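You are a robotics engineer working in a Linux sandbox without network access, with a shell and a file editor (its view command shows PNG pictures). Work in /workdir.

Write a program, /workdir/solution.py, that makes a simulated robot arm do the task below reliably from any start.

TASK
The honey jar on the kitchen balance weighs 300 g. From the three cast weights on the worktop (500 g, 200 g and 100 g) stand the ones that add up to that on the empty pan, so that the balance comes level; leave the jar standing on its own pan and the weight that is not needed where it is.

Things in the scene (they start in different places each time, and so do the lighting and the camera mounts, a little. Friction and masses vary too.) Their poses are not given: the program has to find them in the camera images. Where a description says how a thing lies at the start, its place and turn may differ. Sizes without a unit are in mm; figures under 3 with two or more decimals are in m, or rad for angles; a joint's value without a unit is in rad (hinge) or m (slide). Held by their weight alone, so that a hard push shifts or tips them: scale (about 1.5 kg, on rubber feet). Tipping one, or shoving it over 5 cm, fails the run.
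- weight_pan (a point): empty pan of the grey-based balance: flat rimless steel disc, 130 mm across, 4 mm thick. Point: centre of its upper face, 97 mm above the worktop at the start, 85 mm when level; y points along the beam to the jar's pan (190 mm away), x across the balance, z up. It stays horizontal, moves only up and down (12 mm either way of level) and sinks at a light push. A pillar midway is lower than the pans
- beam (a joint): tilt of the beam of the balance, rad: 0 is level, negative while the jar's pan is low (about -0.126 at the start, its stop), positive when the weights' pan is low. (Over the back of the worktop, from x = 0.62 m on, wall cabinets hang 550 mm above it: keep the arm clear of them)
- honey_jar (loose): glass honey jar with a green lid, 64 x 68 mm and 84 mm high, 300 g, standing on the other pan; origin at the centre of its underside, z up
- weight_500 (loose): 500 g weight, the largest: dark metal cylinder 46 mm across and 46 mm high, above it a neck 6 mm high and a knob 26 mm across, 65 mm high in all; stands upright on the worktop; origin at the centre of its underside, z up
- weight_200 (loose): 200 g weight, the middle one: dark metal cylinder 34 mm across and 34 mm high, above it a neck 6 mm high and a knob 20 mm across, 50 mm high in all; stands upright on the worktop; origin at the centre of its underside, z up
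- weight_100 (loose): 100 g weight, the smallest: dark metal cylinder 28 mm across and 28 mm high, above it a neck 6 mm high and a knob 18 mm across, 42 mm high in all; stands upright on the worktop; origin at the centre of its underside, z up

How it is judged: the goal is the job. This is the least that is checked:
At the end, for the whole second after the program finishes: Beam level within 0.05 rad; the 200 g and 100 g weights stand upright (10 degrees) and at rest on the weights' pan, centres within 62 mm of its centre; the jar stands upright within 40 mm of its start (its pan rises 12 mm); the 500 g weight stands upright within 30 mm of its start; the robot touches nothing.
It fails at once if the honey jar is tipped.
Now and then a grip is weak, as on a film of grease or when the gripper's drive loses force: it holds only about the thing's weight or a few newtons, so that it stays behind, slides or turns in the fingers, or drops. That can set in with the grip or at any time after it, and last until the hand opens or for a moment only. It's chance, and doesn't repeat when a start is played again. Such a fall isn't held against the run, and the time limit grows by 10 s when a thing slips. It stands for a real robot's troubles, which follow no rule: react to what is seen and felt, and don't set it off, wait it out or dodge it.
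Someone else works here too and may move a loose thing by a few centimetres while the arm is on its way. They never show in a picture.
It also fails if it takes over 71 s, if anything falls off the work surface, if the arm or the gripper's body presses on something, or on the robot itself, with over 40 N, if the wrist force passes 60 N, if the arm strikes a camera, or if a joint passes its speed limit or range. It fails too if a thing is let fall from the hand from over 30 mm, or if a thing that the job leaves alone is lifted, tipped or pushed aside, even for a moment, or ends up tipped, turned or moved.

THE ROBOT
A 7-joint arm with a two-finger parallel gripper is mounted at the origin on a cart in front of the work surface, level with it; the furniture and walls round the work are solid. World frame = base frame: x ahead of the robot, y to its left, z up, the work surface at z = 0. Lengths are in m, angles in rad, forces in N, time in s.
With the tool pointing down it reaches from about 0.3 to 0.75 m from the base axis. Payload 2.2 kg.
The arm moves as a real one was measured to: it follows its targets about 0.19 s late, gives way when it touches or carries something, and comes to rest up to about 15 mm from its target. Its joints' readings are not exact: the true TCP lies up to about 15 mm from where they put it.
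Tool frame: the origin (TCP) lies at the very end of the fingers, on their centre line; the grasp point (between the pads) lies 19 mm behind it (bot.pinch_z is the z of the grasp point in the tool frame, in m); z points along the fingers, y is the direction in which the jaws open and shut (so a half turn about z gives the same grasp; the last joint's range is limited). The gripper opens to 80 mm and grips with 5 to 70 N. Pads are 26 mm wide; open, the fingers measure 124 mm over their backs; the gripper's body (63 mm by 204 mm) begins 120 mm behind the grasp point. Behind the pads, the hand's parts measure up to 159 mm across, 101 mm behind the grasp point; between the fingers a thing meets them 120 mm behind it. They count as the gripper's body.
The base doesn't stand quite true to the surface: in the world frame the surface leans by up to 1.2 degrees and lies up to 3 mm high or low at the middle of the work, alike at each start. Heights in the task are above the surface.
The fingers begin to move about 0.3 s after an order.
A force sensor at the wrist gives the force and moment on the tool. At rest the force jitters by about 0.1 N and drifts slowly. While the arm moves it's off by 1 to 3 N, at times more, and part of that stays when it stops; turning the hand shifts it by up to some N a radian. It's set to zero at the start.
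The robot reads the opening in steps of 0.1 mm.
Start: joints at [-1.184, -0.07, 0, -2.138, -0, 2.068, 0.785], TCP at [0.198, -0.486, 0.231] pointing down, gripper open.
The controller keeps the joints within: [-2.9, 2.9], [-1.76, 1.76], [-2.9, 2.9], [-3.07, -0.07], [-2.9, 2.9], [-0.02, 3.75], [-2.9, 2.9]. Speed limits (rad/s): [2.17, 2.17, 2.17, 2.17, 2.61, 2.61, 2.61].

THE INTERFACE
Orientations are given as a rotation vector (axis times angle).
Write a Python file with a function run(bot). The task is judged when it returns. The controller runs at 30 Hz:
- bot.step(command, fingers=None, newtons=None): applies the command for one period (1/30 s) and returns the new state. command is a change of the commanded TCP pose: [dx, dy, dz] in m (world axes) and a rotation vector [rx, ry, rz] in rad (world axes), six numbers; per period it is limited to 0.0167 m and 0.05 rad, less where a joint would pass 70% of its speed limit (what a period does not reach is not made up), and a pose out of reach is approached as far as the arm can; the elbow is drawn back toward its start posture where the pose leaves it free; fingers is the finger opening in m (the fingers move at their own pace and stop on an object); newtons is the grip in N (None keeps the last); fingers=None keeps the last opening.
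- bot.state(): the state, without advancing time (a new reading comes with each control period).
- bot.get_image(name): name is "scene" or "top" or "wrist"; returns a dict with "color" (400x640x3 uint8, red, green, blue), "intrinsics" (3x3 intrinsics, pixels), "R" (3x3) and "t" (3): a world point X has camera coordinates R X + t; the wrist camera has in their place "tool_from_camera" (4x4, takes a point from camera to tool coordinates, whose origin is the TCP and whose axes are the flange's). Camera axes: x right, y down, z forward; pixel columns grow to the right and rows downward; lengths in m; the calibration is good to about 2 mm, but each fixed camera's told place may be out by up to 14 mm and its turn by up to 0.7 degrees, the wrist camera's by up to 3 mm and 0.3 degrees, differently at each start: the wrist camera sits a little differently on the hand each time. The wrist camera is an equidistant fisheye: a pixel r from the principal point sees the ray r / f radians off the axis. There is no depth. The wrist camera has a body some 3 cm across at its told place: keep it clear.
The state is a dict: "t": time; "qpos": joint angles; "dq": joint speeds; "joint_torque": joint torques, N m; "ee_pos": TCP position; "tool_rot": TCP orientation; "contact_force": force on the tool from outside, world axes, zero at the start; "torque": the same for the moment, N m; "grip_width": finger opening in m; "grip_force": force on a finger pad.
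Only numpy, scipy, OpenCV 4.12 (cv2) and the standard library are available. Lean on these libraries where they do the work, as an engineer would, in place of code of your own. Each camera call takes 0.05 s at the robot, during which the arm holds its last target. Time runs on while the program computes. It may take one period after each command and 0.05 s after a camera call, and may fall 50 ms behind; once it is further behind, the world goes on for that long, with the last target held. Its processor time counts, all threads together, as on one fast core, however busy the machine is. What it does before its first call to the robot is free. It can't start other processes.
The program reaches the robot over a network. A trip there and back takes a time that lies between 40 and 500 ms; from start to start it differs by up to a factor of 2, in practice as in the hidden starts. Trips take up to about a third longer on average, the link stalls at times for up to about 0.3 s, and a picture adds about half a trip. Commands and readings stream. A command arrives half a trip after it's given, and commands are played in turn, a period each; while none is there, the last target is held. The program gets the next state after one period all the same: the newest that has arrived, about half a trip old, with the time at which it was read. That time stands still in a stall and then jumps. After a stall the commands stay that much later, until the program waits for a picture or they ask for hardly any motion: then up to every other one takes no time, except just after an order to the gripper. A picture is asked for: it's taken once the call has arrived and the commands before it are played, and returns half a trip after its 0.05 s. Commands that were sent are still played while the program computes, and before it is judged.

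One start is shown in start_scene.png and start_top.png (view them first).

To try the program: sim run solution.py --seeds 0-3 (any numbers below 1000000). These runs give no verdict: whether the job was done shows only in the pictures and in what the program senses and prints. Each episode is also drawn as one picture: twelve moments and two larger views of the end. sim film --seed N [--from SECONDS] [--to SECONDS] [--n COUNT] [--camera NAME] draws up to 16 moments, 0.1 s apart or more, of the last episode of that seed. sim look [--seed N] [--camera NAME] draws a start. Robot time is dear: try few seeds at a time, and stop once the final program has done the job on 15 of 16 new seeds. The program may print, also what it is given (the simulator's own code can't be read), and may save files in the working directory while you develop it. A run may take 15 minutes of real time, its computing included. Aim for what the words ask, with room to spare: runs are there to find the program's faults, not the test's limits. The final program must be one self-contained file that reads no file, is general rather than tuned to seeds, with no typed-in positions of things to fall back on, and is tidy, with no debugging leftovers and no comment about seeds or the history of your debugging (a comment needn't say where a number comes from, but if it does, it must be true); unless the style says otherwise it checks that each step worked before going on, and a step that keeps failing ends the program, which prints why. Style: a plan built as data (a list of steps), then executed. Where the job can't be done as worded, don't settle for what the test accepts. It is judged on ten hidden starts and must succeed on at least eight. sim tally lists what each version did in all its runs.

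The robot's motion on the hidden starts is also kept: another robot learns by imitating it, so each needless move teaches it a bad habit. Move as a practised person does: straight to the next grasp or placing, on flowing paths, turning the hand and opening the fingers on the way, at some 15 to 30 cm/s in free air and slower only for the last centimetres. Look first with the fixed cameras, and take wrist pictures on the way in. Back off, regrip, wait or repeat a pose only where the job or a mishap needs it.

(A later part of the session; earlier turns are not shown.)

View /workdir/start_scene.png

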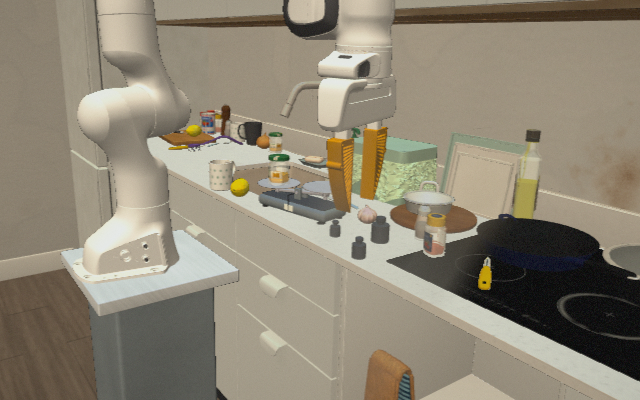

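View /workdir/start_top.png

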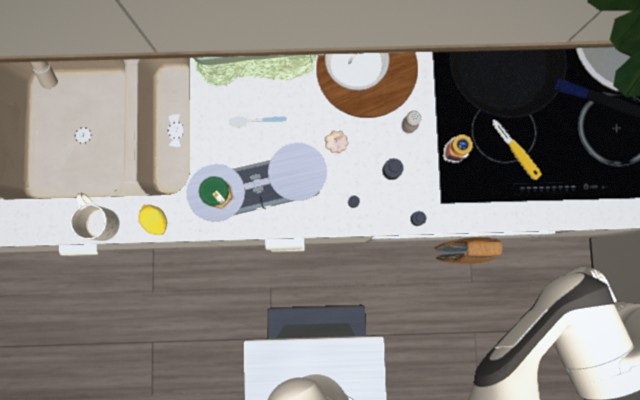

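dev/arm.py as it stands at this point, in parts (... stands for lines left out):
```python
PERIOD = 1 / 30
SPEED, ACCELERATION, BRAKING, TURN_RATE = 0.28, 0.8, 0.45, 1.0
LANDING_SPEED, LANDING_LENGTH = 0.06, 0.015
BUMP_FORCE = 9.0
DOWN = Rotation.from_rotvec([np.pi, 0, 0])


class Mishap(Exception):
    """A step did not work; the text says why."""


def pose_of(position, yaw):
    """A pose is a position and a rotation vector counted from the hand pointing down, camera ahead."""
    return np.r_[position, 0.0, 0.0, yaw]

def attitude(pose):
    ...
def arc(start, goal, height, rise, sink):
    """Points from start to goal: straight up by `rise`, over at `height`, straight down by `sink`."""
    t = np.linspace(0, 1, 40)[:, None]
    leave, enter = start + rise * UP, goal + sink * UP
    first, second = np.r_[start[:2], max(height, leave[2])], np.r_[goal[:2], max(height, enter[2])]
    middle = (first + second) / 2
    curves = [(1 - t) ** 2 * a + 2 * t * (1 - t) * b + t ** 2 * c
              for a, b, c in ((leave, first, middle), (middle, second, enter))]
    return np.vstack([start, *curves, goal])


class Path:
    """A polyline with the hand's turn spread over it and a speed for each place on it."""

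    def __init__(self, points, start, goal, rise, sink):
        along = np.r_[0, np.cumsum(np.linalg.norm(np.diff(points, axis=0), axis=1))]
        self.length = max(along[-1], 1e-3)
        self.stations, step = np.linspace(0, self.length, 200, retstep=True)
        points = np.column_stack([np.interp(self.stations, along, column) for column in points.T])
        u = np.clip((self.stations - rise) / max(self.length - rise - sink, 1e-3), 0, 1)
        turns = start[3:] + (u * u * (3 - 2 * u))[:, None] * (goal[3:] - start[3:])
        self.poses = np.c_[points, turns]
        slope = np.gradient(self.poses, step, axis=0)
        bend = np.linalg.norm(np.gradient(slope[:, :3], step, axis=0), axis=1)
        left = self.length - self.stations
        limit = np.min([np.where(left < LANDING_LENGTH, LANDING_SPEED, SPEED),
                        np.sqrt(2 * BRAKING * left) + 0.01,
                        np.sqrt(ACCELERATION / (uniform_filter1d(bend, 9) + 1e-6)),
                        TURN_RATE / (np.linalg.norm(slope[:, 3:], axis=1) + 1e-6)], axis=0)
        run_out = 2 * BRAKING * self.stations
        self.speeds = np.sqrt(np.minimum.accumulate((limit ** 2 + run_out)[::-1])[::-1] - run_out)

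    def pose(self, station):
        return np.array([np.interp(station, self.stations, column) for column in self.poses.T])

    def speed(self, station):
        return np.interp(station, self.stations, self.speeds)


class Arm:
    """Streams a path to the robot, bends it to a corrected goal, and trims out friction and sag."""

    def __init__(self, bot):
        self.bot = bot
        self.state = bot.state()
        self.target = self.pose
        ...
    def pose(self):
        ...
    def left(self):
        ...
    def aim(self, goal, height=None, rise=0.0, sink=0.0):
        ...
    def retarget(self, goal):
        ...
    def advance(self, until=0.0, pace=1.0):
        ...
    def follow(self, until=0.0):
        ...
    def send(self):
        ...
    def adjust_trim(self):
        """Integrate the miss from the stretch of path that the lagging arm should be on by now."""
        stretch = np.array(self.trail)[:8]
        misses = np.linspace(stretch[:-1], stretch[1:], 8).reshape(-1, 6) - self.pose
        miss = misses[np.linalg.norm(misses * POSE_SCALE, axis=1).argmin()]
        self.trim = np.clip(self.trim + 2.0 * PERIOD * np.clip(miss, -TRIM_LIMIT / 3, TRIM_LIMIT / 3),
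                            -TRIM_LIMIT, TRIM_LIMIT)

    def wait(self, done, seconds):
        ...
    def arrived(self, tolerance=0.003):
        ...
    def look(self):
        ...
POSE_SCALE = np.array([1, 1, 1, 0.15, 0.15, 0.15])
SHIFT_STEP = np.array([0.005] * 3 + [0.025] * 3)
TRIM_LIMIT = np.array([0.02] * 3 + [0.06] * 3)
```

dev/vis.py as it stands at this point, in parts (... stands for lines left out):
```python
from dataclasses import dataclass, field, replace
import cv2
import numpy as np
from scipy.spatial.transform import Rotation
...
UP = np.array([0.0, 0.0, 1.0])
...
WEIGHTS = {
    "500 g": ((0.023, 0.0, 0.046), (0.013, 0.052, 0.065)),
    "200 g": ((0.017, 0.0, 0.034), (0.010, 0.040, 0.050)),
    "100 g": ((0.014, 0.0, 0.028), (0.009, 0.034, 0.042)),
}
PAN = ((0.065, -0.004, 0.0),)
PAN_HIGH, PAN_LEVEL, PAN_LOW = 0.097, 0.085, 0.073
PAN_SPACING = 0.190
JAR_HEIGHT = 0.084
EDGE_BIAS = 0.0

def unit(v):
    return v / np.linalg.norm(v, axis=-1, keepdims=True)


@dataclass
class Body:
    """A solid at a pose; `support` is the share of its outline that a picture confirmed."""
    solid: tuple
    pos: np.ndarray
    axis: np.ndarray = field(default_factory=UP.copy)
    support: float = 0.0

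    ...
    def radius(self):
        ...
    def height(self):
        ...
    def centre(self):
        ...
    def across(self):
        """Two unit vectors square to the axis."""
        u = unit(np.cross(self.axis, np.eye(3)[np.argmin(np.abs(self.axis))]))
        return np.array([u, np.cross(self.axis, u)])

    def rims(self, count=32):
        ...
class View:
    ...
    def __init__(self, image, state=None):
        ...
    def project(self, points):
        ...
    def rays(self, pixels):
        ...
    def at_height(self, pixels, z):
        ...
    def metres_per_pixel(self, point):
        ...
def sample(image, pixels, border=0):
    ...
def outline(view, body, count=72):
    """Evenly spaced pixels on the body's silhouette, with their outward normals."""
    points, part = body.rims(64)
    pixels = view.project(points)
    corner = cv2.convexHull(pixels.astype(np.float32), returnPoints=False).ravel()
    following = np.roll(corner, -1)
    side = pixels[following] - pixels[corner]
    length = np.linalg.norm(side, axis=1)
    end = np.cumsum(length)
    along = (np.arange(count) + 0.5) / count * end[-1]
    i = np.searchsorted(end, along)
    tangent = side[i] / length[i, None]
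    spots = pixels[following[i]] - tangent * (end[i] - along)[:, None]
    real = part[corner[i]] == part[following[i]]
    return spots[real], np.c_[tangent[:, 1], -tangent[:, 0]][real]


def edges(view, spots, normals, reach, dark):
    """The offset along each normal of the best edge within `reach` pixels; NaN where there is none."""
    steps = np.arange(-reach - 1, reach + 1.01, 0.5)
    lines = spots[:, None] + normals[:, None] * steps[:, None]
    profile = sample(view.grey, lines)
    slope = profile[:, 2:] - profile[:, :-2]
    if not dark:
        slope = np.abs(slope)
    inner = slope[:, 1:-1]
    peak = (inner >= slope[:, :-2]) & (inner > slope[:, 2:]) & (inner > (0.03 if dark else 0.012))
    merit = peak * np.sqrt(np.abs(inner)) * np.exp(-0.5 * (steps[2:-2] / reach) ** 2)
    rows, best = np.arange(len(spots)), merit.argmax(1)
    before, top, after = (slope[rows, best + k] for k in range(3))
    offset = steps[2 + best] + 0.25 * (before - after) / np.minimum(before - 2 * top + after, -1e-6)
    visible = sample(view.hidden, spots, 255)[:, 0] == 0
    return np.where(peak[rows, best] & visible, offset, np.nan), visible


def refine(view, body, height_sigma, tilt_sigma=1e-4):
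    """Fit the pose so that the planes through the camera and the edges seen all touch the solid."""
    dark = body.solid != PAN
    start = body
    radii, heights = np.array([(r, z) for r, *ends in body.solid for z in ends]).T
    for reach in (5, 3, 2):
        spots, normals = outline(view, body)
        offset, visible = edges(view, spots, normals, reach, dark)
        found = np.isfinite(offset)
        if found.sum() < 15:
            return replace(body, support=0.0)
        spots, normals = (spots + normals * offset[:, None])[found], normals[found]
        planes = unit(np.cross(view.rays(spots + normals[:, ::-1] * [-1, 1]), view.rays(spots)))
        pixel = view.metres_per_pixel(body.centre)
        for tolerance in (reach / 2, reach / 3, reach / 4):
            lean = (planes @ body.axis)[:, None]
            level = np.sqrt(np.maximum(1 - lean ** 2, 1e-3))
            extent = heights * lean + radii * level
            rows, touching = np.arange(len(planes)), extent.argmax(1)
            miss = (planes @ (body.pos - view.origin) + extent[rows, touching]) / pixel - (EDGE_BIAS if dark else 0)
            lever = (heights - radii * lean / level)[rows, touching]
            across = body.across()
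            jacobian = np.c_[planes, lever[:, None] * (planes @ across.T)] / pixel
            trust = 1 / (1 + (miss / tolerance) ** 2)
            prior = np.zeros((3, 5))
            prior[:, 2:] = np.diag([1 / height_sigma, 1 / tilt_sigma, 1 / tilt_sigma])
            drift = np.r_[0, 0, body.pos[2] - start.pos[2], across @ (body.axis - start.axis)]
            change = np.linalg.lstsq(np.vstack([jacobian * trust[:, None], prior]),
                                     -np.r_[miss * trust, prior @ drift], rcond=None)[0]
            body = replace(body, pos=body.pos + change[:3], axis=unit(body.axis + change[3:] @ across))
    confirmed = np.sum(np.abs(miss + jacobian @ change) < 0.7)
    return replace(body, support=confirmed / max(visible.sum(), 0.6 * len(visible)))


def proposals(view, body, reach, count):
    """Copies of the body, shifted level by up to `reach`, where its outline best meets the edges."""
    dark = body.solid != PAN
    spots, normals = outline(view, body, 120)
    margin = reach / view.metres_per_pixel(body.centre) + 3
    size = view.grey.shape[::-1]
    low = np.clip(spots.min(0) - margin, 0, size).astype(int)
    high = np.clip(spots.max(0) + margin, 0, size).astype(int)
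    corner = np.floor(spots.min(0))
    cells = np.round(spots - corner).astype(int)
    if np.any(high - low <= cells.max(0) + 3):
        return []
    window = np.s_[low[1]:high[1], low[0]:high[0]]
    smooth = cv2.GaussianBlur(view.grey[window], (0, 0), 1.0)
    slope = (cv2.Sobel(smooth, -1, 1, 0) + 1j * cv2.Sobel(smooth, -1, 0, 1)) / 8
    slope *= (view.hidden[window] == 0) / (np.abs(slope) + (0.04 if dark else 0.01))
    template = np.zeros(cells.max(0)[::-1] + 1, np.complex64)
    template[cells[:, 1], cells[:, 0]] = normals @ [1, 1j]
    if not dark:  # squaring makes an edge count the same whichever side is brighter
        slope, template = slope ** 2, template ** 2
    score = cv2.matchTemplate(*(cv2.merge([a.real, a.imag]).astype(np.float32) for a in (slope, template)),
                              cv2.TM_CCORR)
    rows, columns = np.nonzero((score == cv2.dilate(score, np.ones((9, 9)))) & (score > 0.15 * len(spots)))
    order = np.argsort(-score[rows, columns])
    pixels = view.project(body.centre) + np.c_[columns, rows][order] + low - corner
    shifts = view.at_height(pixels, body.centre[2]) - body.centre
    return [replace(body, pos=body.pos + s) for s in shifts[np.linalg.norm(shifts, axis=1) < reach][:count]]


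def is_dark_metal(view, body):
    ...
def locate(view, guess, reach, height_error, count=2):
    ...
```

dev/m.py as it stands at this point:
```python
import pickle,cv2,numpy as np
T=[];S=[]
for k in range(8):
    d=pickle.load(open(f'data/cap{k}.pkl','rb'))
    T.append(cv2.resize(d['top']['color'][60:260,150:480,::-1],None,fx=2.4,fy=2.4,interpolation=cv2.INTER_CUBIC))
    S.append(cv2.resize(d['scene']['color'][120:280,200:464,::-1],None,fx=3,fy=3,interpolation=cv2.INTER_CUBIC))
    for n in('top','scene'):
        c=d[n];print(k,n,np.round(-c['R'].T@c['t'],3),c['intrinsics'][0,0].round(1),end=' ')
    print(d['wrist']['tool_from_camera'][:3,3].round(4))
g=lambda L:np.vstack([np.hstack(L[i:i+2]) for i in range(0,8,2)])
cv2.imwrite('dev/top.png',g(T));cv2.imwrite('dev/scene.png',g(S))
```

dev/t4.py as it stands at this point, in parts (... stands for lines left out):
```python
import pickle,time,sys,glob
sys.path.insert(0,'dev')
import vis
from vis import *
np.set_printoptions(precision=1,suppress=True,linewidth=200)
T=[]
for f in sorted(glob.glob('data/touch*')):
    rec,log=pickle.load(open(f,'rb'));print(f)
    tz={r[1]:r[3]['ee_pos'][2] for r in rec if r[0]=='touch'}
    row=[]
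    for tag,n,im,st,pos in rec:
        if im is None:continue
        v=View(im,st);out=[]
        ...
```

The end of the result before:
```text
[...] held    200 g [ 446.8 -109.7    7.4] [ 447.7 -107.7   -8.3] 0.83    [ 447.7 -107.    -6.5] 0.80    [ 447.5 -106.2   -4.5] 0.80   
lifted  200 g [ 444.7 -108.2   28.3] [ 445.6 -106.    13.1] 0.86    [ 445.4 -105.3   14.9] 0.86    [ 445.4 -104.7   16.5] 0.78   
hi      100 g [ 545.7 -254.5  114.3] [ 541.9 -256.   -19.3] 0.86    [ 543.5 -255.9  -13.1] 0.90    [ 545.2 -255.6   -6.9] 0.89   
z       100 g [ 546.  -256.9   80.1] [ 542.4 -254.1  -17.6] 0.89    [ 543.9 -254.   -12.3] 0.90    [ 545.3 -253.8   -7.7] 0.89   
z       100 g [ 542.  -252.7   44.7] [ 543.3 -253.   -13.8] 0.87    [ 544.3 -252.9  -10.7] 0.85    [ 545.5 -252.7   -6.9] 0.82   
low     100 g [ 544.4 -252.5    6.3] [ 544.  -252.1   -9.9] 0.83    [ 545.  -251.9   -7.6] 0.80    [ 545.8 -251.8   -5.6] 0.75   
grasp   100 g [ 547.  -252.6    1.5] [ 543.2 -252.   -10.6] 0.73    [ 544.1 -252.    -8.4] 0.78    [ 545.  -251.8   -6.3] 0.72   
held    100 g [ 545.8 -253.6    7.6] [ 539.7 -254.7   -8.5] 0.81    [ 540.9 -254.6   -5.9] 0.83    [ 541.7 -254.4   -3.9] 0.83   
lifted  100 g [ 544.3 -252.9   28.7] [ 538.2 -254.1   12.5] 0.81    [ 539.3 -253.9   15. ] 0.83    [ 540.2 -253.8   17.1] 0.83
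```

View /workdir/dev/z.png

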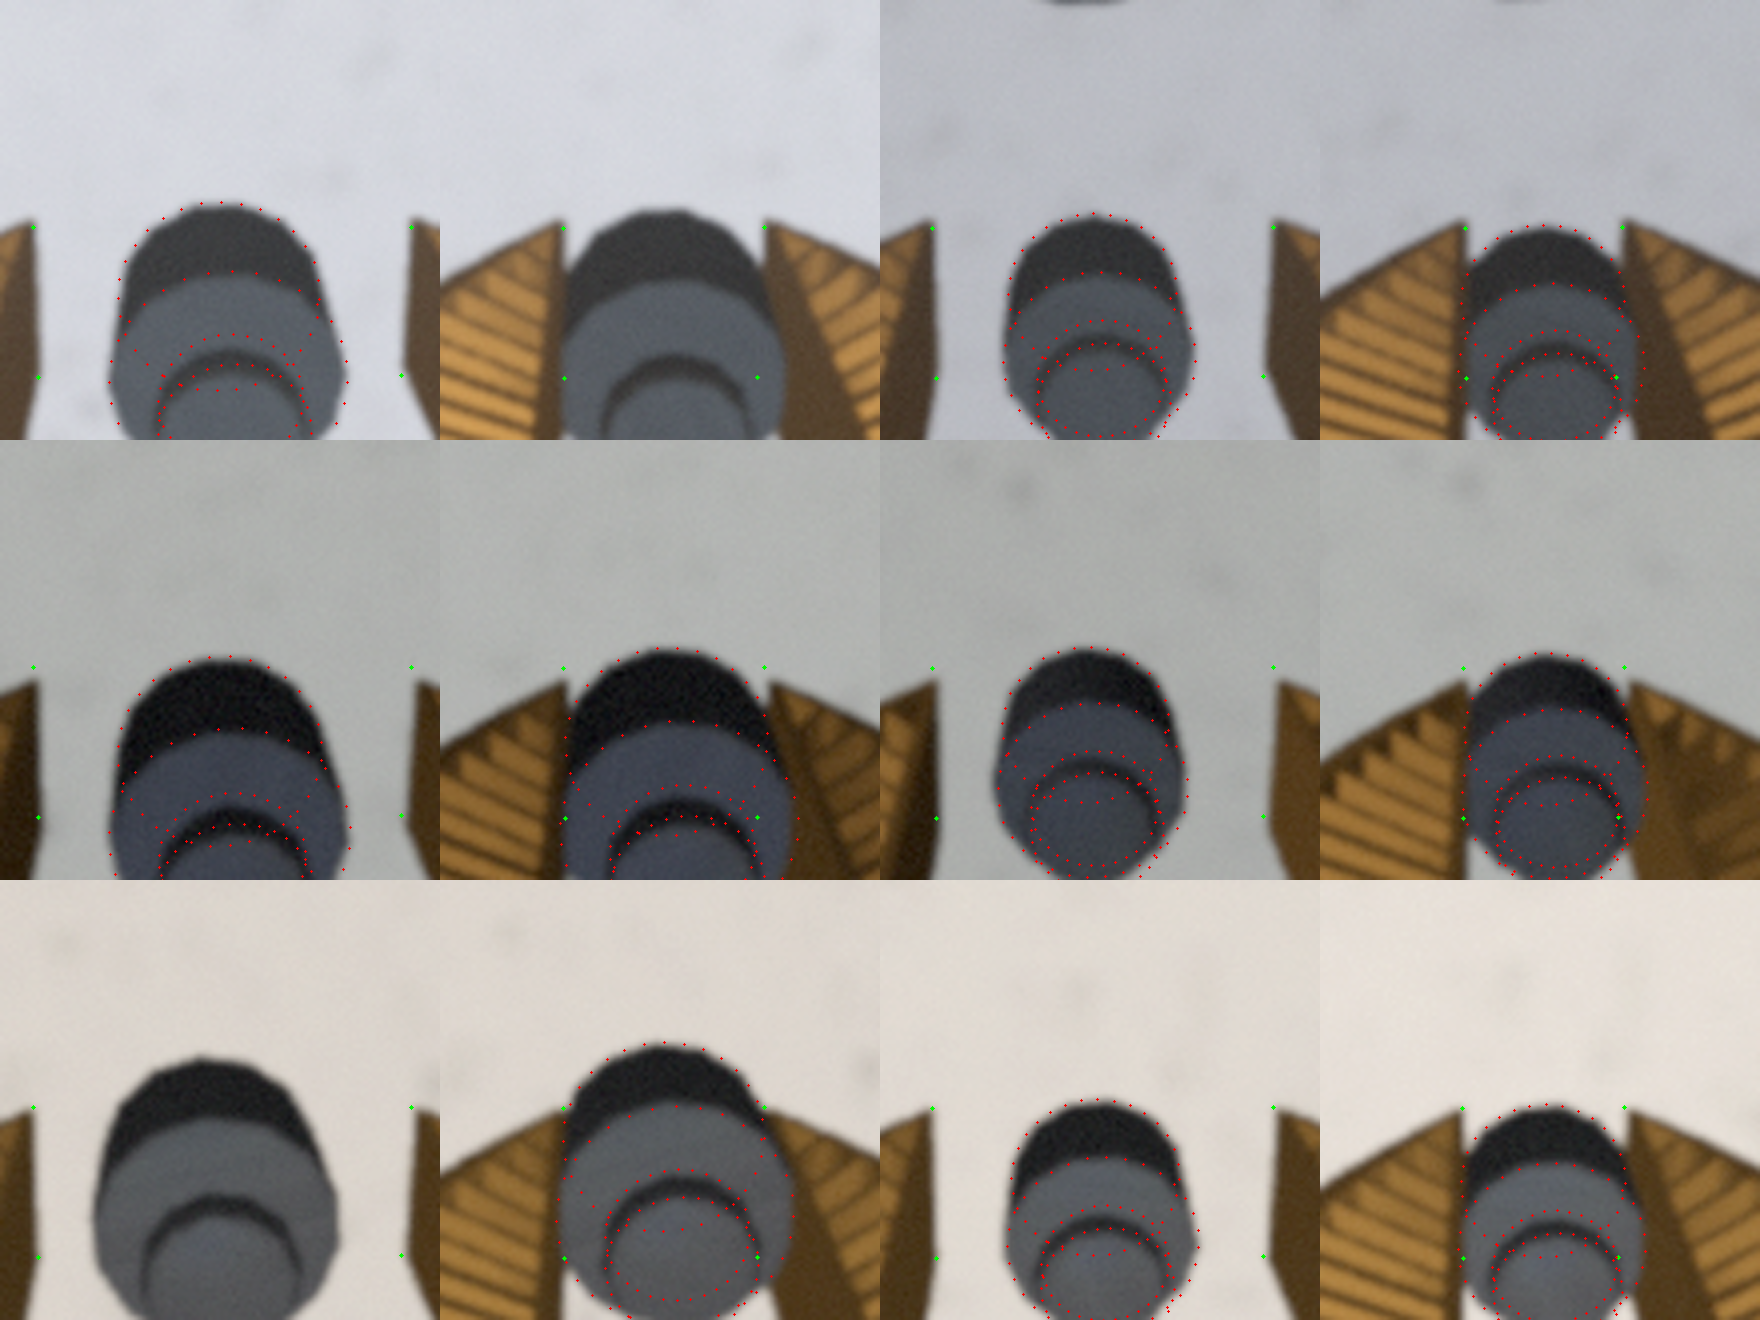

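```bash
cd /workdir; cat > solution.py <<'E'
"""Balance the honey jar: stand the weights that add up to its mass on the empty pan.

The top camera gives the layout. Wrist pictures taken on the way in correct each grasp and
placing, by fitting the known shapes to the edges seen. The job is a list of steps (make_plan),
each of which checks its own result and is worked off by run.
"""
from collections import Counter, deque
from dataclasses import dataclass, field, replace
from itertools import combinations
from typing import Callable

import cv2
import numpy as np
from scipy.ndimage import uniform_filter1d
from scipy.spatial.transform import Rotation, Slerp

cv2.setNumThreads(1)

# ---------------------------------------------------------------- the things

# A solid is a stack of coaxial cylinders: (radius, bottom, top). Weights go by their grams.
WEIGHTS = {
    500: ((0.023, 0.0, 0.046), (0.013, 0.052, 0.065)),
    200: ((0.017, 0.0, 0.034), (0.010, 0.040, 0.050)),
    100: ((0.014, 0.0, 0.028), (0.009, 0.034, 0.042)),
}
JAR, JAR_GRAMS = ((0.034, 0.0, 0.084),), 300
PAN = ((0.065, -0.004, 0.0),)
PAN_HEIGHT, PAN_TRAVEL, PAN_SPACING = 0.097, 0.012, 0.190
UP = np.array([0.0, 0.0, 1.0])


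class Mishap(Exception):
    """A step did not work; the text says why."""


def unit(v):
    return v / np.maximum(np.linalg.norm(v, axis=-1, keepdims=True), 1e-12)


def level_distance(a, b):
    return np.linalg.norm((a - b)[..., :2], axis=-1)


@dataclass
class Body:
    """A solid at a pose; `support` is the share of its outline that a picture confirmed."""
    solid: tuple
    pos: np.ndarray
    axis: np.ndarray = field(default_factory=UP.copy)
    support: float = 0.0

    @property
    def radius(self):
        return self.solid[0][0]

    @property
    def top(self):
        return self.pos[2] + self.solid[-1][2]

    @property
    def centre(self):
        return self.pos + self.axis * (self.solid[0][1] + self.solid[0][2]) / 2

    def across(self):
        """Two unit vectors square to the axis."""
        u = unit(np.cross(self.axis, np.eye(3)[np.argmin(np.abs(self.axis))]))
        return np.array([u, np.cross(self.axis, u)])

    def rims(self):
        """Radii and heights of the cylinders' rims, as they look in a picture."""
        return np.array([(r - RIM_INSET, z) for r, *ends in self.solid for z in ends]).T


# ---------------------------------------------------------------- seeing

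RIM_INSET = 0.00065  # m by which the faceted things look slimmer than their stated radius
EDGE_BIAS = 0.35     # pixels by which blur shrinks a dark thing
RING = np.array([(np.cos(a), np.sin(a)) for a in np.linspace(0, 2 * np.pi, 64, endpoint=False)])


class View:
    """A picture and its camera's place in the world; a wrist picture needs the hand's pose."""

    def __init__(self, image, tcp=None, hand=None):
        self.focal = np.diag(image["intrinsics"])[:2]
        self.principal = image["intrinsics"][:2, 2]
        self.tcp, self.hand, self.fisheye = tcp, hand, hand is not None
        self.color = cv2.GaussianBlur(image["color"], (0, 0), 0.7)
        self.hsv = cv2.cvtColor(self.color, cv2.COLOR_RGB2HSV)
        darkest = np.minimum.reduce(cv2.split(self.color))
        self.grey = darkest / np.float32(np.percentile(darkest[::4, ::4], 90))  # the worktop is about 1
        if self.fisheye:
            mount = image["tool_from_camera"]
            self.turn, self.origin = hand.as_matrix() @ mount[:3, :3], tcp + hand.apply(mount[:3, 3])
            orange_fingers = cv2.inRange(self.hsv, (11, 100, 25), (26, 255, 255))
            self.hidden = cv2.dilate(orange_fingers, np.ones((7, 7), np.uint8))
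        else:
            self.turn, self.origin = image["R"].T, -image["R"].T @ image["t"]
            self.hidden = np.zeros_like(darkest)

    def project(self, points):
        p = (np.atleast_2d(points) - self.origin) @ self.turn
        r = np.maximum(np.hypot(p[:, 0], p[:, 1]), 1e-9)
        scale = np.arctan2(r, p[:, 2]) / r if self.fisheye else 1 / p[:, 2]
        return p[:, :2] * scale[:, None] * self.focal + self.principal

    def rays(self, pixels):
        q = (np.atleast_2d(pixels) - self.principal) / self.focal
        if self.fisheye:
            angle = np.hypot(q[:, 0], q[:, 1])
            return np.c_[q * np.sinc(angle / np.pi)[:, None], np.cos(angle)] @ self.turn.T
        return unit(np.c_[q, np.ones(len(q))]) @ self.turn.T

    def at_height(self, pixels, z):
        rays = self.rays(pixels)
        return self.origin + rays * ((z - self.origin[2]) / rays[:, 2:])

    def metres_per_pixel(self, point):
        return np.linalg.norm(point - self.origin) / self.focal[0]

    def hide(self, body):
        """Leave the pixels of this body out of later searches."""
        corners = outline(self, body)[0].round().astype(np.int32)
        cv2.fillPoly(self.hidden, [corners], 255)
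        cv2.polylines(self.hidden, [corners], True, 255, 7)


def sample(image, pixels, border=0):
    pixels = pixels.astype(np.float32).reshape(len(pixels), -1, 2)
    return cv2.remap(image, pixels, None, cv2.INTER_LINEAR, borderValue=border)


def outline(view, body, count=72):
    """Evenly spaced pixels on the body's silhouette, with their outward normals."""
    ring = RING @ body.across()
    pixels = view.project(np.vstack([body.pos + r * ring + z * body.axis for r, z in body.rims().T]))
    corner = cv2.convexHull(pixels.astype(np.float32), returnPoints=False).ravel()
    following = np.roll(corner, -1)
    side = pixels[following] - pixels[corner]
    end = np.cumsum(np.linalg.norm(side, axis=1))
    along = (np.arange(count) + 0.5) / count * end[-1]
    i = np.searchsorted(end, along)
    tangent = unit(side[i])
    spots = pixels[following[i]] - tangent * (end[i] - along)[:, None]
    on_one_cylinder = corner[i] // (2 * len(RING)) == following[i] // (2 * len(RING))
    return spots[on_one_cylinder], (tangent[:, ::-1] * [1, -1])[on_one_cylinder]


def edges(view, spots, normals, reach, dark):
    """The offset along each normal of the best edge within `reach` pixels; NaN where there is none."""
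    steps = np.arange(-reach - 1, reach + 1.01, 0.5)
    profile = sample(view.grey, spots[:, None] + normals[:, None] * steps[:, None])
    slope = profile[:, 2:] - profile[:, :-2]
    if not dark:
        slope = np.abs(slope)
    inner = slope[:, 1:-1]
    peak = (inner >= slope[:, :-2]) & (inner > slope[:, 2:]) & (inner > (0.02 if dark else 0.01))
    merit = peak * np.sqrt(np.abs(inner)) * np.exp(-0.5 * (steps[2:-2] / reach) ** 2)
    rows, best = np.arange(len(spots)), merit.argmax(1)
    before, top, after = (slope[rows, best + k] for k in range(3))
    offset = steps[2 + best] + 0.25 * (before - after) / np.minimum(before - 2 * top + after, -1e-6)
    return np.where(peak[rows, best], offset, np.nan)


def refine(view, start, height_sigma, tilt_sigma):
    """Fit the pose so that the planes through the camera and the edges seen all touch the solid."""
    body, dark = start, start.solid != PAN
    radii, heights = body.rims()
    prior = np.c_[np.zeros((3, 2)), np.diag([1 / height_sigma, 1 / tilt_sigma, 1 / tilt_sigma])]
    for reach in (5, 3, 2):
        spots, normals = outline(view, body)
        visible = sample(view.hidden, spots, 255)[:, 0] == 0
        offset = edges(view, spots, normals, reach, dark)
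        found = visible & np.isfinite(offset)
        if found.sum() < 15:
            return replace(start, support=0.0)
        spots, normals = (spots + normals * offset[:, None])[found], normals[found]
        planes = unit(np.cross(view.rays(spots + normals[:, ::-1] * [-1, 1]), view.rays(spots)))
        pixel = view.metres_per_pixel(body.centre)
        for tolerance in reach / np.array([2, 3, 4]):
            lean = (planes @ body.axis)[:, None]
            square = np.sqrt(np.maximum(1 - lean ** 2, 1e-3))
            extent = heights * lean + radii * square
            touching = np.arange(len(planes)), extent.argmax(1)
            miss = (planes @ (body.pos - view.origin) + extent[touching]) / pixel - dark * EDGE_BIAS
            lever = (heights - radii * lean / square)[touching]
            across = body.across()
            jacobian = np.c_[planes, lever[:, None] * (planes @ across.T)] / pixel
            trust = 1 / (1 + (miss / tolerance) ** 2)
            drift = np.r_[body.pos - start.pos, across @ (body.axis - start.axis)]
            change = np.linalg.lstsq(np.vstack([jacobian * trust[:, None], prior]),
                                     -np.r_[miss * trust, prior @ drift], rcond=None)[0]
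            body = replace(body, pos=body.pos + change[:3], axis=unit(body.axis + change[3:] @ across))
    confirmed = np.sum(np.abs(miss + jacobian @ change) < 0.6 + 0.012 * body.radius / pixel)
    return replace(body, support=confirmed / max(visible.sum(), 0.6 * len(visible)))


def proposals(view, body, reach, count):
    """Copies of the body, shifted level by up to `reach`, where its outline best meets the edges."""
    dark = body.solid != PAN
    spots, normals = outline(view, body, 120)
    margin = reach / view.metres_per_pixel(body.centre) + 3
    low = np.clip(spots.min(0) - margin, 0, view.grey.shape[::-1]).astype(int)
    high = np.clip(spots.max(0) + margin, 0, view.grey.shape[::-1]).astype(int)
    corner = np.floor(spots.min(0))
    cells = np.round(spots - corner).astype(int)
    if np.any(high - low <= cells.max(0) + 3):
        return []
    window = np.s_[low[1]:high[1], low[0]:high[0]]
    smooth = cv2.GaussianBlur(view.grey[window], (0, 0), 1.0)
    slope = (cv2.Sobel(smooth, -1, 1, 0) + 1j * cv2.Sobel(smooth, -1, 0, 1)) / 8
    slope *= (view.hidden[window] == 0) / (np.abs(slope) + (0.03 if dark else 0.01))
    template = np.zeros(cells.max(0)[::-1] + 1, np.complex64)
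    template[cells[:, 1], cells[:, 0]] = normals @ [1, 1j]
    if not dark:  # squaring makes an edge count the same whichever side is brighter
        slope, template = slope ** 2, template ** 2
    score = cv2.matchTemplate(*(cv2.merge([a.real, a.imag]) for a in (slope, template)), cv2.TM_CCORR)
    peaks = (score == cv2.dilate(score, np.ones((9, 9)))) & (score > 0.1 * np.count_nonzero(template))
    rows, columns = np.nonzero(peaks)
    order = np.argsort(-score[rows, columns])
    pixels = view.project(body.centre) + np.c_[columns, rows][order] + low - corner
    shifts = view.at_height(pixels, body.centre[2]) - body.centre
    return [replace(body, pos=body.pos + s) for s in shifts[np.linalg.norm(shifts, axis=1) < reach][:count]]


def has_its_colour(view, body):
    """Weights are dark and colourless inside their outline, the empty pan is colourless."""
    spots, _ = outline(view, body, 24)
    middle = spots.mean(0)
    inside = np.vstack([middle + k * (spots - middle) for k in (0.25, 0.5, 0.75)])
    inside = inside[sample(view.hidden, inside, 255)[:, 0] == 0]
    if len(inside) == 0:
        return False
    colourless = np.percentile(np.ptp(sample(view.color, inside), axis=-1), 75) < 45
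    return colourless and (body.solid == PAN or np.percentile(sample(view.grey, inside), 85) < 0.8)


def locate(view, guess, reach, height_sigma=0.02, tilt_sigma=1e-4, count=3):
    """The best confirmed fit within `reach` of the guess and at about its height, or None."""
    best = None
    for proposal in proposals(view, guess, reach, count):
        fit = refine(view, proposal, height_sigma, tilt_sigma)
        plausible = abs(fit.pos[2] - guess.pos[2]) < height_sigma + 0.007
        if plausible and fit.support > (best.support if best else 0.6) and has_its_colour(view, fit):
            best = fit
            if best.support > 0.85:
                break
    return best


def find_jar(view, pan):
    """The jar, by its lid: the greenest place one pan spacing from the empty pan."""
    red, green, blue = cv2.split(cv2.blur(view.color, (15, 15)).astype(np.float32))
    greenness = (green - np.maximum(red, blue)) / (green + 20)
    base = PAN_HEIGHT - 2 * PAN_TRAVEL
    places = np.c_[pan.pos[:2] + PAN_SPACING * RING, np.full(len(RING), base)]
    return Body(JAR, places[sample(greenness, view.project(places + JAR[0][2] * UP)).argmax()])


def find_clutter(view):
    """Points on the small things that stand about on the worktop and are not hidden yet."""
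    mask = ((view.grey < 0.8) & (view.hidden == 0)).astype(np.uint8)
    _, labels, stats, _ = cv2.connectedComponentsWithStats(mask)
    area = stats[:, cv2.CC_STAT_AREA]
    rows, columns = np.nonzero(((area > 40) & (area < 1500))[labels][::2, ::2])
    return view.at_height(2 * np.c_[columns, rows], 0.04)


# ---------------------------------------------------------------- moving

PERIOD = 1 / 30
SPEED, ACCELERATION, BRAKING, TURN_RATE = 0.28, 0.8, 0.45, 1.0
LANDING_SPEED, LANDING_LENGTH = 0.06, 0.012
DOWN = Rotation.from_rotvec([np.pi, 0, 0])
# A pose is a position and a rotation vector counted from DOWN (fingers down, camera ahead).
POSE_SCALE = np.repeat([1.0, 0.15], 3)   # makes lengths of all six numbers
SHIFT_STEP = np.repeat([0.005, 0.025], 3)
TRIM_LIMIT = np.repeat([0.02, 0.06], 3)


def upright_pose(position, yaw):
    return np.r_[position, yaw * UP]


def attitude(pose):
    return Rotation.from_rotvec(pose[3:]) * DOWN


def arc(start, goal, height, rise, sink):
    """Points from start to goal: straight up by `rise`, over at `height`, straight down by `sink`."""
    t = np.linspace(0, 1, 40)[:, None]
    leave, enter = start + rise * UP, goal + sink * UP
    first, second = np.r_[start[:2], max(height, leave[2])], np.r_[goal[:2], max(height, enter[2])]
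    middle = (first + second) / 2
    curves = [(1 - t) ** 2 * a + 2 * t * (1 - t) * b + t ** 2 * c
              for a, b, c in ((leave, first, middle), (middle, second, enter))]
    return np.vstack([start, *curves, goal])


class Path:
    """An arc, or a straight line if no height is given, with the hand's turn and speed along it."""

    def __init__(self, start, goal, height=None, rise=0.0, sink=0.0):
        points = np.array([start[:3], goal[:3]]) if height is None else arc(start[:3], goal[:3], height, rise, sink)
        along = np.r_[0, np.cumsum(np.linalg.norm(np.diff(points, axis=0), axis=1))]
        self.length = max(along[-1], 1e-3)
        self.stations, step = np.linspace(0, self.length, 200, retstep=True)
        points = np.column_stack([np.interp(self.stations, along, column) for column in points.T])
        u = np.clip((self.stations - rise) / max(self.length - rise - sink, 1e-3), 0, 1)
        self.poses = np.c_[points, start[3:] + np.outer(u * u * (3 - 2 * u), goal[3:] - start[3:])]
        slope = np.gradient(self.poses, step, axis=0)
        bend = np.linalg.norm(np.gradient(slope[:, :3], step, axis=0), axis=1)
        left = self.length - self.stations
        limit = np.min([np.where(left < LANDING_LENGTH, LANDING_SPEED, SPEED),
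                        np.sqrt(2 * BRAKING * left) + 0.01,
                        np.sqrt(ACCELERATION / (np.abs(uniform_filter1d(bend, 9)) + 1e-6)),
                        TURN_RATE / (np.linalg.norm(slope[:, 3:], axis=1) + 1e-6)], axis=0)
        run_out = 2 * BRAKING * self.stations
        self.speeds = np.sqrt(np.minimum.accumulate((limit ** 2 + run_out)[::-1])[::-1] - run_out)

    def pose(self, station):
        return np.array([np.interp(station, self.stations, column) for column in self.poses.T])

    def speed(self, station):
        return np.interp(station, self.stations, self.speeds)


class Arm:
    """Streams a path to the robot, bends it to a corrected goal, and trims out friction and sag."""

    def __init__(self, bot):
        self.bot = bot
        self.state = bot.state()
        self.target, self.sent, self.trim = self.pose, self.pose, np.zeros(6)
        self.trail = deque([self.target] * 12, maxlen=12)
        self.speed, self.quickest_call = 0.0, np.inf
        self.opening = self.force = self.watch = None
        self.aim(self.target)

    @property
    def pose(self):
        turn = Rotation.from_rotvec(self.state["tool_rot"]) * DOWN.inv()
        return np.r_[self.state["ee_pos"], turn.as_rotvec()]

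    @property
    def goal(self):
        return self.path.poses[-1] + self.shift[0]

    @property
    def left(self):
        return self.path.length - self.station

    def aim(self, goal, **shape):
        self.path, self.station = Path(self.target, goal, **shape), 0.0
        self.shift = np.zeros((3, 6))  # of the goal: as wanted, smoothed once, smoothed twice

    def retarget(self, goal):
        self.shift[0] = goal - self.path.poses[-1]

    def advance(self, until=0.0):
        """One period along the path, slower while a large correction is still to be made."""
        self.shift[1] += np.clip(0.35 * (self.shift[0] - self.shift[1]), -SHIFT_STEP, SHIFT_STEP)
        self.shift[2] += 0.5 * (self.shift[1] - self.shift[2])
        pending = np.linalg.norm((self.shift[0] - self.shift[2]) * POSE_SCALE)
        pace = np.clip(1.4 - 5 * pending / max(self.left, 0.01), 0.0, 1.0)
        self.speed = min(self.speed + ACCELERATION * PERIOD, pace * self.path.speed(self.station))
        self.station += np.clip(self.left - until, 0, self.speed * PERIOD)
        self.target = self.path.pose(self.station) + self.shift[2]
        self.send()

    def follow(self, until=0.0):
        """Go on until only so much of the path is left."""
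        while self.left > until + 1e-6:
            self.advance(until)

    def wait(self, done, seconds):
        """Go on along the path, then hold its end, until `done()`; False if that takes too long."""
        for _ in range(round(seconds / PERIOD)):
            if done():
                return True
            self.advance()
        return done()

    def halt(self):
        """Brake to a stop on the path."""
        while self.speed > 0:
            self.speed = max(self.speed - 2 * ACCELERATION * PERIOD, 0.0)
            self.station += min(self.left, self.speed * PERIOD)
            self.target = self.path.pose(self.station) + self.shift[2]
            self.send()
        self.aim(self.target)

    def yield_to_touch(self):
        """Drop the lead that the target has on the hand, so that it presses no further."""
        self.target, self.speed = np.r_[self.pose[:3] + 0.005 * UP, self.target[3:]], 0.0
        self.aim(self.target)

    def send(self):
        wanted = self.target + self.trim
        move = wanted[:3] - self.sent[:3]
        turn = (attitude(wanted) * attitude(self.sent).inv()).as_rotvec()
        share = 1 / max(1, np.linalg.norm(move) / 0.0165, np.linalg.norm(turn) / 0.049)
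        self.sent = self.sent + share * (wanted - self.sent)
        self.state = self.bot.step(share * np.r_[move, turn], self.opening, self.force)
        self.trail.append(self.target)
        self.adjust_trim()
        if self.watch:
            self.watch()

    def adjust_trim(self):
        """Integrate the miss from the stretch of path that the lagging arm should be on by now."""
        stretch = np.array(self.trail)[:8]
        misses = np.linspace(stretch[:-1], stretch[1:], 8).reshape(-1, 6) - self.pose
        miss = misses[np.linalg.norm(misses * POSE_SCALE, axis=1).argmin()]
        self.trim += 1.8 * PERIOD * np.clip(miss, -TRIM_LIMIT / 3, TRIM_LIMIT / 3)
        self.trim = np.clip(self.trim, -TRIM_LIMIT, TRIM_LIMIT)

    def look(self):
        """A wrist picture, with the hand's pose when it was taken; repeated if a stall leaves that unsure."""
        for _ in range(3):
            before = self.bot.state()
            image = self.bot.get_image("wrist")
            after = self.state = self.bot.state()
            took = max(after["t"] - before["t"], 0.05)
            self.trail.extend([self.target] * round(took / PERIOD))
            self.quickest_call = min(self.quickest_call, took)
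            moved = after["ee_pos"] - before["ee_pos"]
            if took < 1.6 * self.quickest_call or np.linalg.norm(moved) < 0.008:
                break
        share = 0.62 * (took - 0.05) / took  # how far through the call the shutter opens
        hand = Slerp([0, 1], Rotation.from_rotvec([before["tool_rot"], after["tool_rot"]]))(share)
        return View(image, before["ee_pos"] + share * moved, hand)


# ---------------------------------------------------------------- the job

GRIP_FORCE, BUMP_FORCE = 25.0, 10.0
TIP_HEIGHT = 0.008       # of the fingertips above a gripped weight's underside
FINGER_GAP = 0.013       # between each open pad and the weight
SLOT_SPACING = 0.052     # between two weights on the pan
SHORT_OF_GRASP = 0.062   # path left at the last look, with the fingertips still above the knob


class Job:
    """What is known of the scene, and the steps that change it."""

    def __init__(self, bot):
        self.bot, self.arm = bot, Arm(bot)
        self.weights, self.placed = {}, []
        self.pan = self.jar = self.clutter = None
        self.in_hand = None   # the held weight, in the tool frame
        self.registered = False

    # ---- geometry

    def obstacles(self, grams):
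        """Rows of x, y, top, radius for all that stands about, apart from this weight."""
        bodies = [self.pan, self.jar] + [body for key, body in self.weights.items() if key != grams]
        rows = [(*body.pos[:2], body.top, body.radius) for body in bodies]
        return np.vstack([rows, np.c_[self.clutter, np.zeros(len(self.clutter))]])

    def clear_yaw(self, grams, tcp, preferred):
        """The yaw that leaves the open hand most room at `tcp`, with the least turning."""
        rows = self.obstacles(grams)
        rows = rows[(rows[:, 2] > tcp[2]) & (level_distance(rows, tcp[:2].tolist() + [0, 0]) < 0.25)]
        offset, above, radius = rows[:, :2] - tcp[:2], rows[:, 2] - tcp[2], rows[:, 3]
        meets_body = above > 0.125
        half_length = np.where(meets_body, 0.102, WEIGHTS[grams][0][0] + FINGER_GAP + 0.012 + 0.24 * above)
        half_width = np.where(meets_body, 0.032, 0.015)
        yaws = np.arctan2(tcp[1], tcp[0]) + np.radians(np.arange(-90, 91, 3))
        ahead, aside = np.c_[np.cos(yaws), np.sin(yaws)], np.c_[-np.sin(yaws), np.cos(yaws)]
        gap = np.hypot(np.maximum(np.abs(ahead @ offset.T) - half_width, 0),
                       np.maximum(np.abs(aside @ offset.T) - half_length, 0)) - radius
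        turning = np.sum((yaws[:, None] - preferred) ** 2, axis=1)
        return yaws[np.argmax(gap.min(axis=1, initial=0.025) - 0.002 * turning)]

    def clear_height(self, grams, goal):
        """The top of the highest thing under the straight way from the hand to the goal."""
        rows = self.obstacles(grams)
        way = np.linspace(self.arm.target[:2], goal[:2], 20)
        near = np.linalg.norm(rows[:, None, :2] - way, axis=2).min(1) < rows[:, 3] + 0.022
        return rows[near, 2].max(initial=WEIGHTS[500][-1][2])

    def grasp_pose(self, grams, *preferred_yaws):
        tcp = self.weights[grams].pos + TIP_HEIGHT * UP
        return upright_pose(tcp, self.clear_yaw(grams, tcp, preferred_yaws))

    def slot(self, grams, partner):
        """Where the weight is to stand: the two go side by side, so that neither passes over the other."""
        if partner in self.placed:
            away = (self.pan.pos - self.weights[partner].pos) * [1, 1, 0]
            offset = unit(away) * np.clip(SLOT_SPACING - np.linalg.norm(away), 0.015, 0.044)
            return self.pan.pos + offset - PAN_TRAVEL * UP
        sideways = unit(np.cross(self.pan.pos - self.weights[partner].pos, UP))
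        offset = sideways * np.copysign(SLOT_SPACING / 2, sideways @ self.pan.pos)
        return self.pan.pos + offset - 0.5 * PAN_TRAVEL * UP

    def placing_pose(self, grams, partner, preferred_yaw):
        slot = self.slot(grams, partner)
        pose = upright_pose(slot, self.clear_yaw(grams, slot, [preferred_yaw]))
        pose[:3] -= attitude(pose).apply(self.in_hand.pos)
        return pose

    def on_pan(self, weight):
        return level_distance(weight.pos, self.pan.pos) < 0.05 and weight.pos[2] > self.pan.pos[2] - 0.035

    # ---- looking and feeling

    def update_layout(self, view):
        """Correct the worktop's weights; the first time, carry their common shift over to all else."""
        fits = {grams: locate(view, body, 0.075) for grams, body in self.weights.items() if grams not in self.placed}
        fits = {grams: fit for grams, fit in fits.items() if fit}
        if fits and not self.registered:
            shift = np.median([fit.pos - self.weights[grams].pos for grams, fit in fits.items()], axis=0)
            for body in (self.pan, self.jar, *self.weights.values()):
                body.pos = body.pos + shift
            self.clutter, self.registered = self.clutter + shift, True
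        self.weights.update(fits)
        return fits

    def feel_for_bump(self):
        if self.arm.state["contact_force"][2] > BUMP_FORCE:
            self.arm.yield_to_touch()
            raise Mishap("the hand bumped into something")

    # ---- steps

    def survey(self):
        """Find everything in the top camera's picture."""
        view = View(self.bot.get_image("top"))
        middle = view.at_height(view.principal, 0.0)[0]
        self.pan = locate(view, Body(PAN, middle + PAN_HEIGHT * UP), 0.7, 0.001, count=6)
        if not self.pan:
            raise Mishap("the empty pan is not in the top picture")
        view.hide(self.pan)
        self.jar = find_jar(view, self.pan)
        for grams, solid in WEIGHTS.items():
            self.weights[grams] = locate(view, Body(solid, middle), 0.7, 0.001, count=8)
            if not self.weights[grams]:
                raise Mishap(f"the {grams} g weight is not in the top picture")
            view.hide(self.weights[grams])
        self.clutter = find_clutter(view)

    def grasp(self, grams):
        """Swing over the weight, correct by wrist pictures, come down round its body and close."""
        arm, diameter = self.arm, 2 * WEIGHTS[grams][0][0]
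        arm.opening, arm.force = diameter + 2 * FINGER_GAP, GRIP_FORCE
        goal = self.grasp_pose(grams, arm.target[5], 0.0)
        arm.aim(goal, height=self.clear_height(grams, goal) + 0.04, sink=0.055)
        arm.watch = self.feel_for_bump
        if not self.registered:
            arm.follow(until=0.17)
            self.update_layout(arm.look())
            arm.retarget(self.grasp_pose(grams, arm.goal[5]))
        arm.follow(until=SHORT_OF_GRASP)
        if grams not in self.update_layout(arm.look()):
            raise Mishap(f"the {grams} g weight is not under the hand")
        arm.retarget(self.grasp_pose(grams, arm.goal[5]))
        arm.follow(until=0.008)
        arm.opening = 0.0
        arm.wait(lambda: arm.state["grip_force"] > 0.8 * GRIP_FORCE or arm.state["grip_width"] < diameter - 0.007, 1.3)
        if abs(arm.state["grip_width"] - diameter + 0.002) > 0.004:
            raise Mishap(f"the fingers did not close on the {grams} g weight")
        self.in_hand = Body(WEIGHTS[grams], (arm.pose[2] - self.weights[grams].pos[2]) * UP, -UP)

    def set_down(self, grams, partner):
        """Carry the weight over and lower it until it presses the pan down a little."""
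        arm, diameter = self.arm, 2 * WEIGHTS[grams][0][0]

        def feel():
            if arm.state["grip_width"] < diameter - 0.008:
                raise Mishap(f"the {grams} g weight slipped")
            self.feel_for_bump()

        goal = self.placing_pose(grams, partner, arm.target[5])
        arm.aim(goal, height=self.clear_height(grams, goal) + 0.048, rise=0.05, sink=0.012)
        arm.watch = feel
        arm.follow(until=0.075)
        view = arm.look()
        held = Body(WEIGHTS[grams], view.tcp + view.hand.apply(self.in_hand.pos), view.hand.apply(self.in_hand.axis))
        view.hide(held)
        if partner in self.placed:
            self.weights[partner] = locate(view, self.weights[partner], 0.02) or self.weights[partner]
            view.hide(self.weights[partner])
        pan = locate(view, self.pan, 0.05)
        if not pan:
            raise Mishap("the pan is not under the hand")
        self.pan = pan
        arm.retarget(self.placing_pose(grams, partner, arm.goal[5]))
        arm.follow()
        if not arm.wait(lambda: np.linalg.norm(arm.pose[:3] - arm.goal[:3]) < 0.008, 2.0):
            raise Mishap(f"the {grams} g weight did not come down on the pan")
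        self.weights[grams] = Body(WEIGHTS[grams], arm.goal[:3] + attitude(arm.goal).apply(self.in_hand.pos))

    def release(self, grams):
        """Open, rise past the knob, and see that the weight stands on the pan."""
        arm, diameter = self.arm, 2 * WEIGHTS[grams][0][0]
        arm.opening = diameter + 2 * FINGER_GAP
        if not arm.wait(lambda: arm.state["grip_width"] > diameter + 0.002, 2.0):
            raise Mishap("the fingers did not open")
        self.in_hand = None
        arm.aim(np.r_[arm.target[:2], self.pan.pos[2] + 0.09, arm.target[3:]])
        arm.follow(until=0.03)
        view = arm.look()
        weight = locate(view, self.weights[grams], 0.03)
        if not weight or not self.on_pan(weight):
            raise Mishap(f"the {grams} g weight does not stand on the pan")
        self.weights[grams] = weight
        self.placed.append(grams)
        self.update_layout(view)

    def check_level(self):
        """Come to rest above the pan and see that it has sunk to level and stays there."""
        arm = self.arm
        arm.follow()
        sunk = []
        for _ in range(10):
            arm.wait(lambda: False, 0.25)
            view = arm.look()
            for grams in self.placed:
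                view.hide(self.weights[grams])
            pan = locate(view, self.pan, 0.02)
            sunk.append(self.pan.pos[2] - pan.pos[2] if pan else np.nan)
        print(np.round(sunk, 4))


@dataclass
class Step:
    name: str
    action: Callable
    arguments: tuple = ()


def make_plan():
    first, second = next(pair for pair in combinations(WEIGHTS, 2) if sum(pair) == JAR_GRAMS)
    plan = [Step("survey the worktop", Job.survey)]
    for grams, partner in ((first, second), (second, first)):
        plan += [Step(f"grasp {grams} g", Job.grasp, (grams,)),
                 Step(f"set down {grams} g", Job.set_down, (grams, partner)),
                 Step(f"release {grams} g", Job.release, (grams,))]
    return plan + [Step("check the beam", Job.check_level)]


def run(bot):
    job = Job(bot)
    for step in make_plan():
        try:
            step.action(job, *step.arguments)
        except Mishap as why:
            print(f"{step.name}: {why}")
            job.arm.watch = None
            job.arm.halt()
            job.arm.wait(lambda: False, 1.0)
            job.arm.look()
            return
        job.arm.watch = None
E
cat > dev/wrap.py <<'E'


# ======== development wrapper
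import pickle as _pickle, time as _time, traceback as _tb
_run, _locate, _look = run, locate, Arm.look
_VERBOSE = True
_REC = dict(log=[], pics=[], views=[], fits=[])
def locate(view, guess, *a, **k):
    r = _locate(view, guess, *a, **k)
    _REC['fits'].append((len(_REC['pics']) - 1, guess.solid, guess.pos.copy(), guess.axis.copy(), r and (r.pos.copy(), r.axis.copy(), r.support)))
    return r
def _l(self):
    v = _look(self); _REC['views'].append((len(_REC['pics']) - 1, v.tcp, v.hand.as_rotvec())); return v
Arm.look = _l
_send = Arm.send
def _s(self):
    try: _send(self)
    finally: _REC['log'].append((self.target.copy(), self.trim.copy(), self.opening, self.state))
Arm.send = _s
class _Bot:
    def __init__(s, b): s.b = b; s.pinch_z = b.pinch_z
    def state(s): return s.b.state()
    def step(s, *a): return s.b.step(*a)
    def get_image(s, n):
        t = s.b.state()['t']; im = s.b.get_image(n); _REC['pics'].append((n, t, s.b.state()['t'], im)); return im
def run(bot):
    try: _run(_Bot(bot))
    except Exception: print(_tb.format_exc())
    name = '%d' % (_time.time() * 1000 % 1e8)
    _pickle.dump(_REC, open('/workdir/data/r_%s.pkl' % name, 'wb')); print('log', name)
E
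cat > dev/go.sh <<'E'
#!/bin/bash
cd /workdir; cat solution.py dev/wrap.py $2 > dev/logged.py; sim run dev/logged.py --seeds $1 | grep -v drawn
E
chmod +x dev/go.sh
cat > dev/t5.py <<'E'
import pickle,time,sys,glob
sys.path.insert(0,'.')
from solution import *
np.set_printoptions(precision=1,suppress=True,linewidth=200)
def fmt(b): return '%-28s'%('-' if b is None else '%s %.2f'%(b.pos*1e3,b.support))
for k in range(8):
    d=pickle.load(open(f'data/cap{k}.pkl','rb'))
    class B:
        state=lambda s:d['s']
        get_image=lambda s,n:d[n]
    j=Job(B());t=time.process_time();j.survey()
    print(*map(fmt,[*j.weights.values(),j.pan,j.jar]),len(j.clutter),round(time.process_time()-t,2),[round(np.degrees(j.grasp_pose(g,-1.18,0)[5])) for g in (200,100)])
for f in sorted(glob.glob('data/touch*')):
    rec,log=pickle.load(open(f,'rb'));print(f)
    tz={r[1]:r[3]['ee_pos'][2] for r in rec if r[0]=='touch'}
    for tag,n,im,st,pos in rec:
        if im is None:continue
        v=View(im,st['ee_pos'],Rotation.from_rotvec(st['tool_rot']))
        b=locate(v,Body(WEIGHTS[int(n[:3])],pos+(.023*UP if tag=='lifted' else .008*UP)),.06)
        if b:b.pos[2]-=tz[n]
        print('%-7s'%tag,n,'%-22s'%((st['ee_pos']-[0,0,tz[n]])*1e3),fmt(b))
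E
OPENBLAS_NUM_THREADS=1 python3 dev/t5.py
```

```text
[ 450.6 -257.8    0. ] 0.99  [ 452.5 -132.1    0. ] 1.00  [ 546.1 -256.1    0. ] 0.99  [507.2  18.3  97. ] 0.93     [488.6 207.4  73. ] 0.00     1467 0.19 [-34, -7]
[ 430.9 -119.1    0.1] 1.00  [ 527.8 -150.     0. ] 1.00  [ 413.  -249.8    0. ] 1.00  [498.7  25.6  96.9] 0.93     [443.6 207.4  73. ] 0.00     1652 0.16 [20, -34]
[ 428.4 -146.7    0.1] 0.97  [ 449.2 -242.     0. ] 0.99  [ 512.7 -186.8    0. ] 1.00  [452.1  22.2  97.1] 0.72     [489.2 208.5  73. ] 0.00     1713 0.21 [-85, -8]
[ 435.6 -238.8    0.1] 1.00  [ 450.2 -101.8    0. ] 1.00  [ 504.2 -206.4    0. ] 1.00  [505.4  10.   97.1] 0.94     [524.  199.1  73. ] 0.00     1460 0.18 [-85, -7]
[ 516.1 -186.7    0. ] 1.00  [ 419.5 -224.1    0. ] 1.00  [ 469.3 -139.6    0. ] 1.00  [506.7  50.5  97. ] 0.93     [506.7 240.5  73. ] 0.00     819 0.17 [-34, -35]
[ 420.4 -242.     0. ] 1.00  [ 509.7 -205.2    0. ] 1.00  [ 456.8 -152.9    0. ] 1.00  [462.9  48.7  96.9] 0.97     [500. 235.  73.] 0.00        972 0.17 [-28, -58]
[434.9 -69.4   0.1] 0.99     [ 421.5 -159.1    0. ] 1.00  [ 470.7 -238.3    0. ] 1.00  [447.7  56.1  97.1] 0.96     [447.7 246.1  73. ] 0.00     1110 0.18 [-54, -33]
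[ 458.4 -140.9    0. ] 0.99  [ 467.6 -224.7    0. ] 1.00  [ 567.2 -237.4    0. ] 1.00  [526.1  43.7  97.1] 0.90     [563.2 230.1  73. ] 0.00     841 0.19 [-44, 10]
data/touch_4204.pkl
hi      200 g [ 512.6 -207.6  113.3] [ 527.5 -224.1    1. ] 0.97 
z       200 g [ 527.9 -223.5   79.3] [ 526.8 -223.9   -1.4] 0.96 
z       200 g [ 527.  -224.4   44.4] [ 526.4 -222.6   -2.2] 0.96 
low     200 g [ 521.4 -220.5    7.1] [ 526.8 -221.1   -2. ] 0.95 
grasp   200 g [ 527.1 -222.     3.2] [ 526.7 -221.2   -2.2] 0.95 
held    200 g [ 524.5 -221.2    4. ] [ 522.2 -219.7   -4.2] 0.92 
lifted  200 g [ 526.1 -221.9   28.7] [ 524.  -220.4   20.9] 0.90 
hi      100 g [ 455.  -153.2  112.3] [ 475.8 -170.5    4.4] 1.00 
z       100 g [ 474.7 -166.1   83.9] [ 475.2 -171.5    0.2] 1.00 
z       100 g [ 475.5 -170.2   45.8] [ 474.1 -169.6   -1.1] 0.94 
low     100 g [ 470.3 -168.2    6.8] [ 473.6 -167.8   -2.4] 0.86 
grasp   100 g [ 472.6 -167.8    1. ] [ 474.2 -167.4   -2.1] 0.92 
held    100 g [ 472.2 -167.8    7.6] [ 469.6 -165.9   -1.7] 0.83 
lifted  100 g [ 472.7 -168.2   29.6] [ 470.3 -166.5   20.7] 0.83 
data/touch_4356.pkl
hi      200 g [ 453.  -103.9  115.8] [ 460.5 -121.2    3.6] 1.00 
z       200 g [ 460.5 -117.9   80.4] [ 460.1 -120.3    1. ] 0.97 
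z       200 g [ 460.8 -119.    46. ] [ 459.4 -119.    -0.3] 0.96 
low     200 g [ 455.  -116.5    9.1] [ 459.9 -117.8    0.1] 0.97 
grasp   200 g [ 460.6 -119.5    2.7] [ 459.7 -117.1   -0.3] 0.88 
held    200 g [ 458.1 -117.2    5.8] [ 456.6 -116.     0.7] 0.85 
lifted  200 g [ 459.4 -117.5   28.9] [ 457.8 -116.5   24.2] 0.81 
hi      100 g [ 504.4 -205.5  115.9] [ 495.5 -223.3   -4.8] 0.84 
z       100 g [ 494.6 -225.    80. ] [ 493.8 -219.9   -5.1] 0.86 
z       100 g [ 489.3 -221.    44.8] [ 493.9 -219.    -5.1] 0.77 
low     100 g [ 491.  -220.4    3.1] [ 494.4 -217.8   -3.6] 0.66 
grasp   100 g [ 494.  -220.6    1.2] [ 494.  -217.9   -4.8] 0.69 
held    100 g [ 493.2 -219.8    7.8] [ 492.4 -221.3   -2.5] 0.73 
lifted  100 g [ 492.2 -219.6   29. ] [ 491.3 -221.1   18.2] 0.76 
data/touch_4505.pkl
hi      200 g [ 454.1 -131.1  117.3] [ 444.1 -106.7    0.8] 1.00 
z       200 g [ 445.7 -110.7   81.7] [ 444.9 -107.5   -3.6] 0.79 
z       200 g [ 442.3 -108.9   46.7] [ 445.3 -106.2   -3.2] 0.78 
low     200 g [ 446.3 -108.7    7. ] [ 445.2 -104.8   -1.5] 0.62 
grasp   200 g [ 447.3 -109.2    0.7] -                           
held    200 g [ 446.8 -109.7    7.4] [ 447.3 -104.9   -1.3] 0.83 
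lifted  200 g [ 444.7 -108.2   28.3] [ 445.  -103.4   19.7] 0.83 
hi      100 g [ 545.7 -254.5  114.3] [ 546.6 -255.4   -1.3] 0.92 
z       100 g [ 546.  -256.9   80.1] [ 546.9 -253.6   -2.3] 0.90 
z       100 g [ 542.  -252.7   44.7] [ 547.  -252.5   -1.9] 0.84 
low     100 g [ 544.4 -252.5    6.3] [ 547.5 -251.6   -1.3] 0.80 
grasp   100 g [ 547.  -252.6    1.5] [ 546.9 -251.6   -1.7] 0.73 
held    100 g [ 545.8 -253.6    7.6] [ 543.3 -254.1   -0.3] 0.78 
lifted  100 g [ 544.3 -252.9   28.7] [ 541.7 -253.4   20.7] 0.78
```

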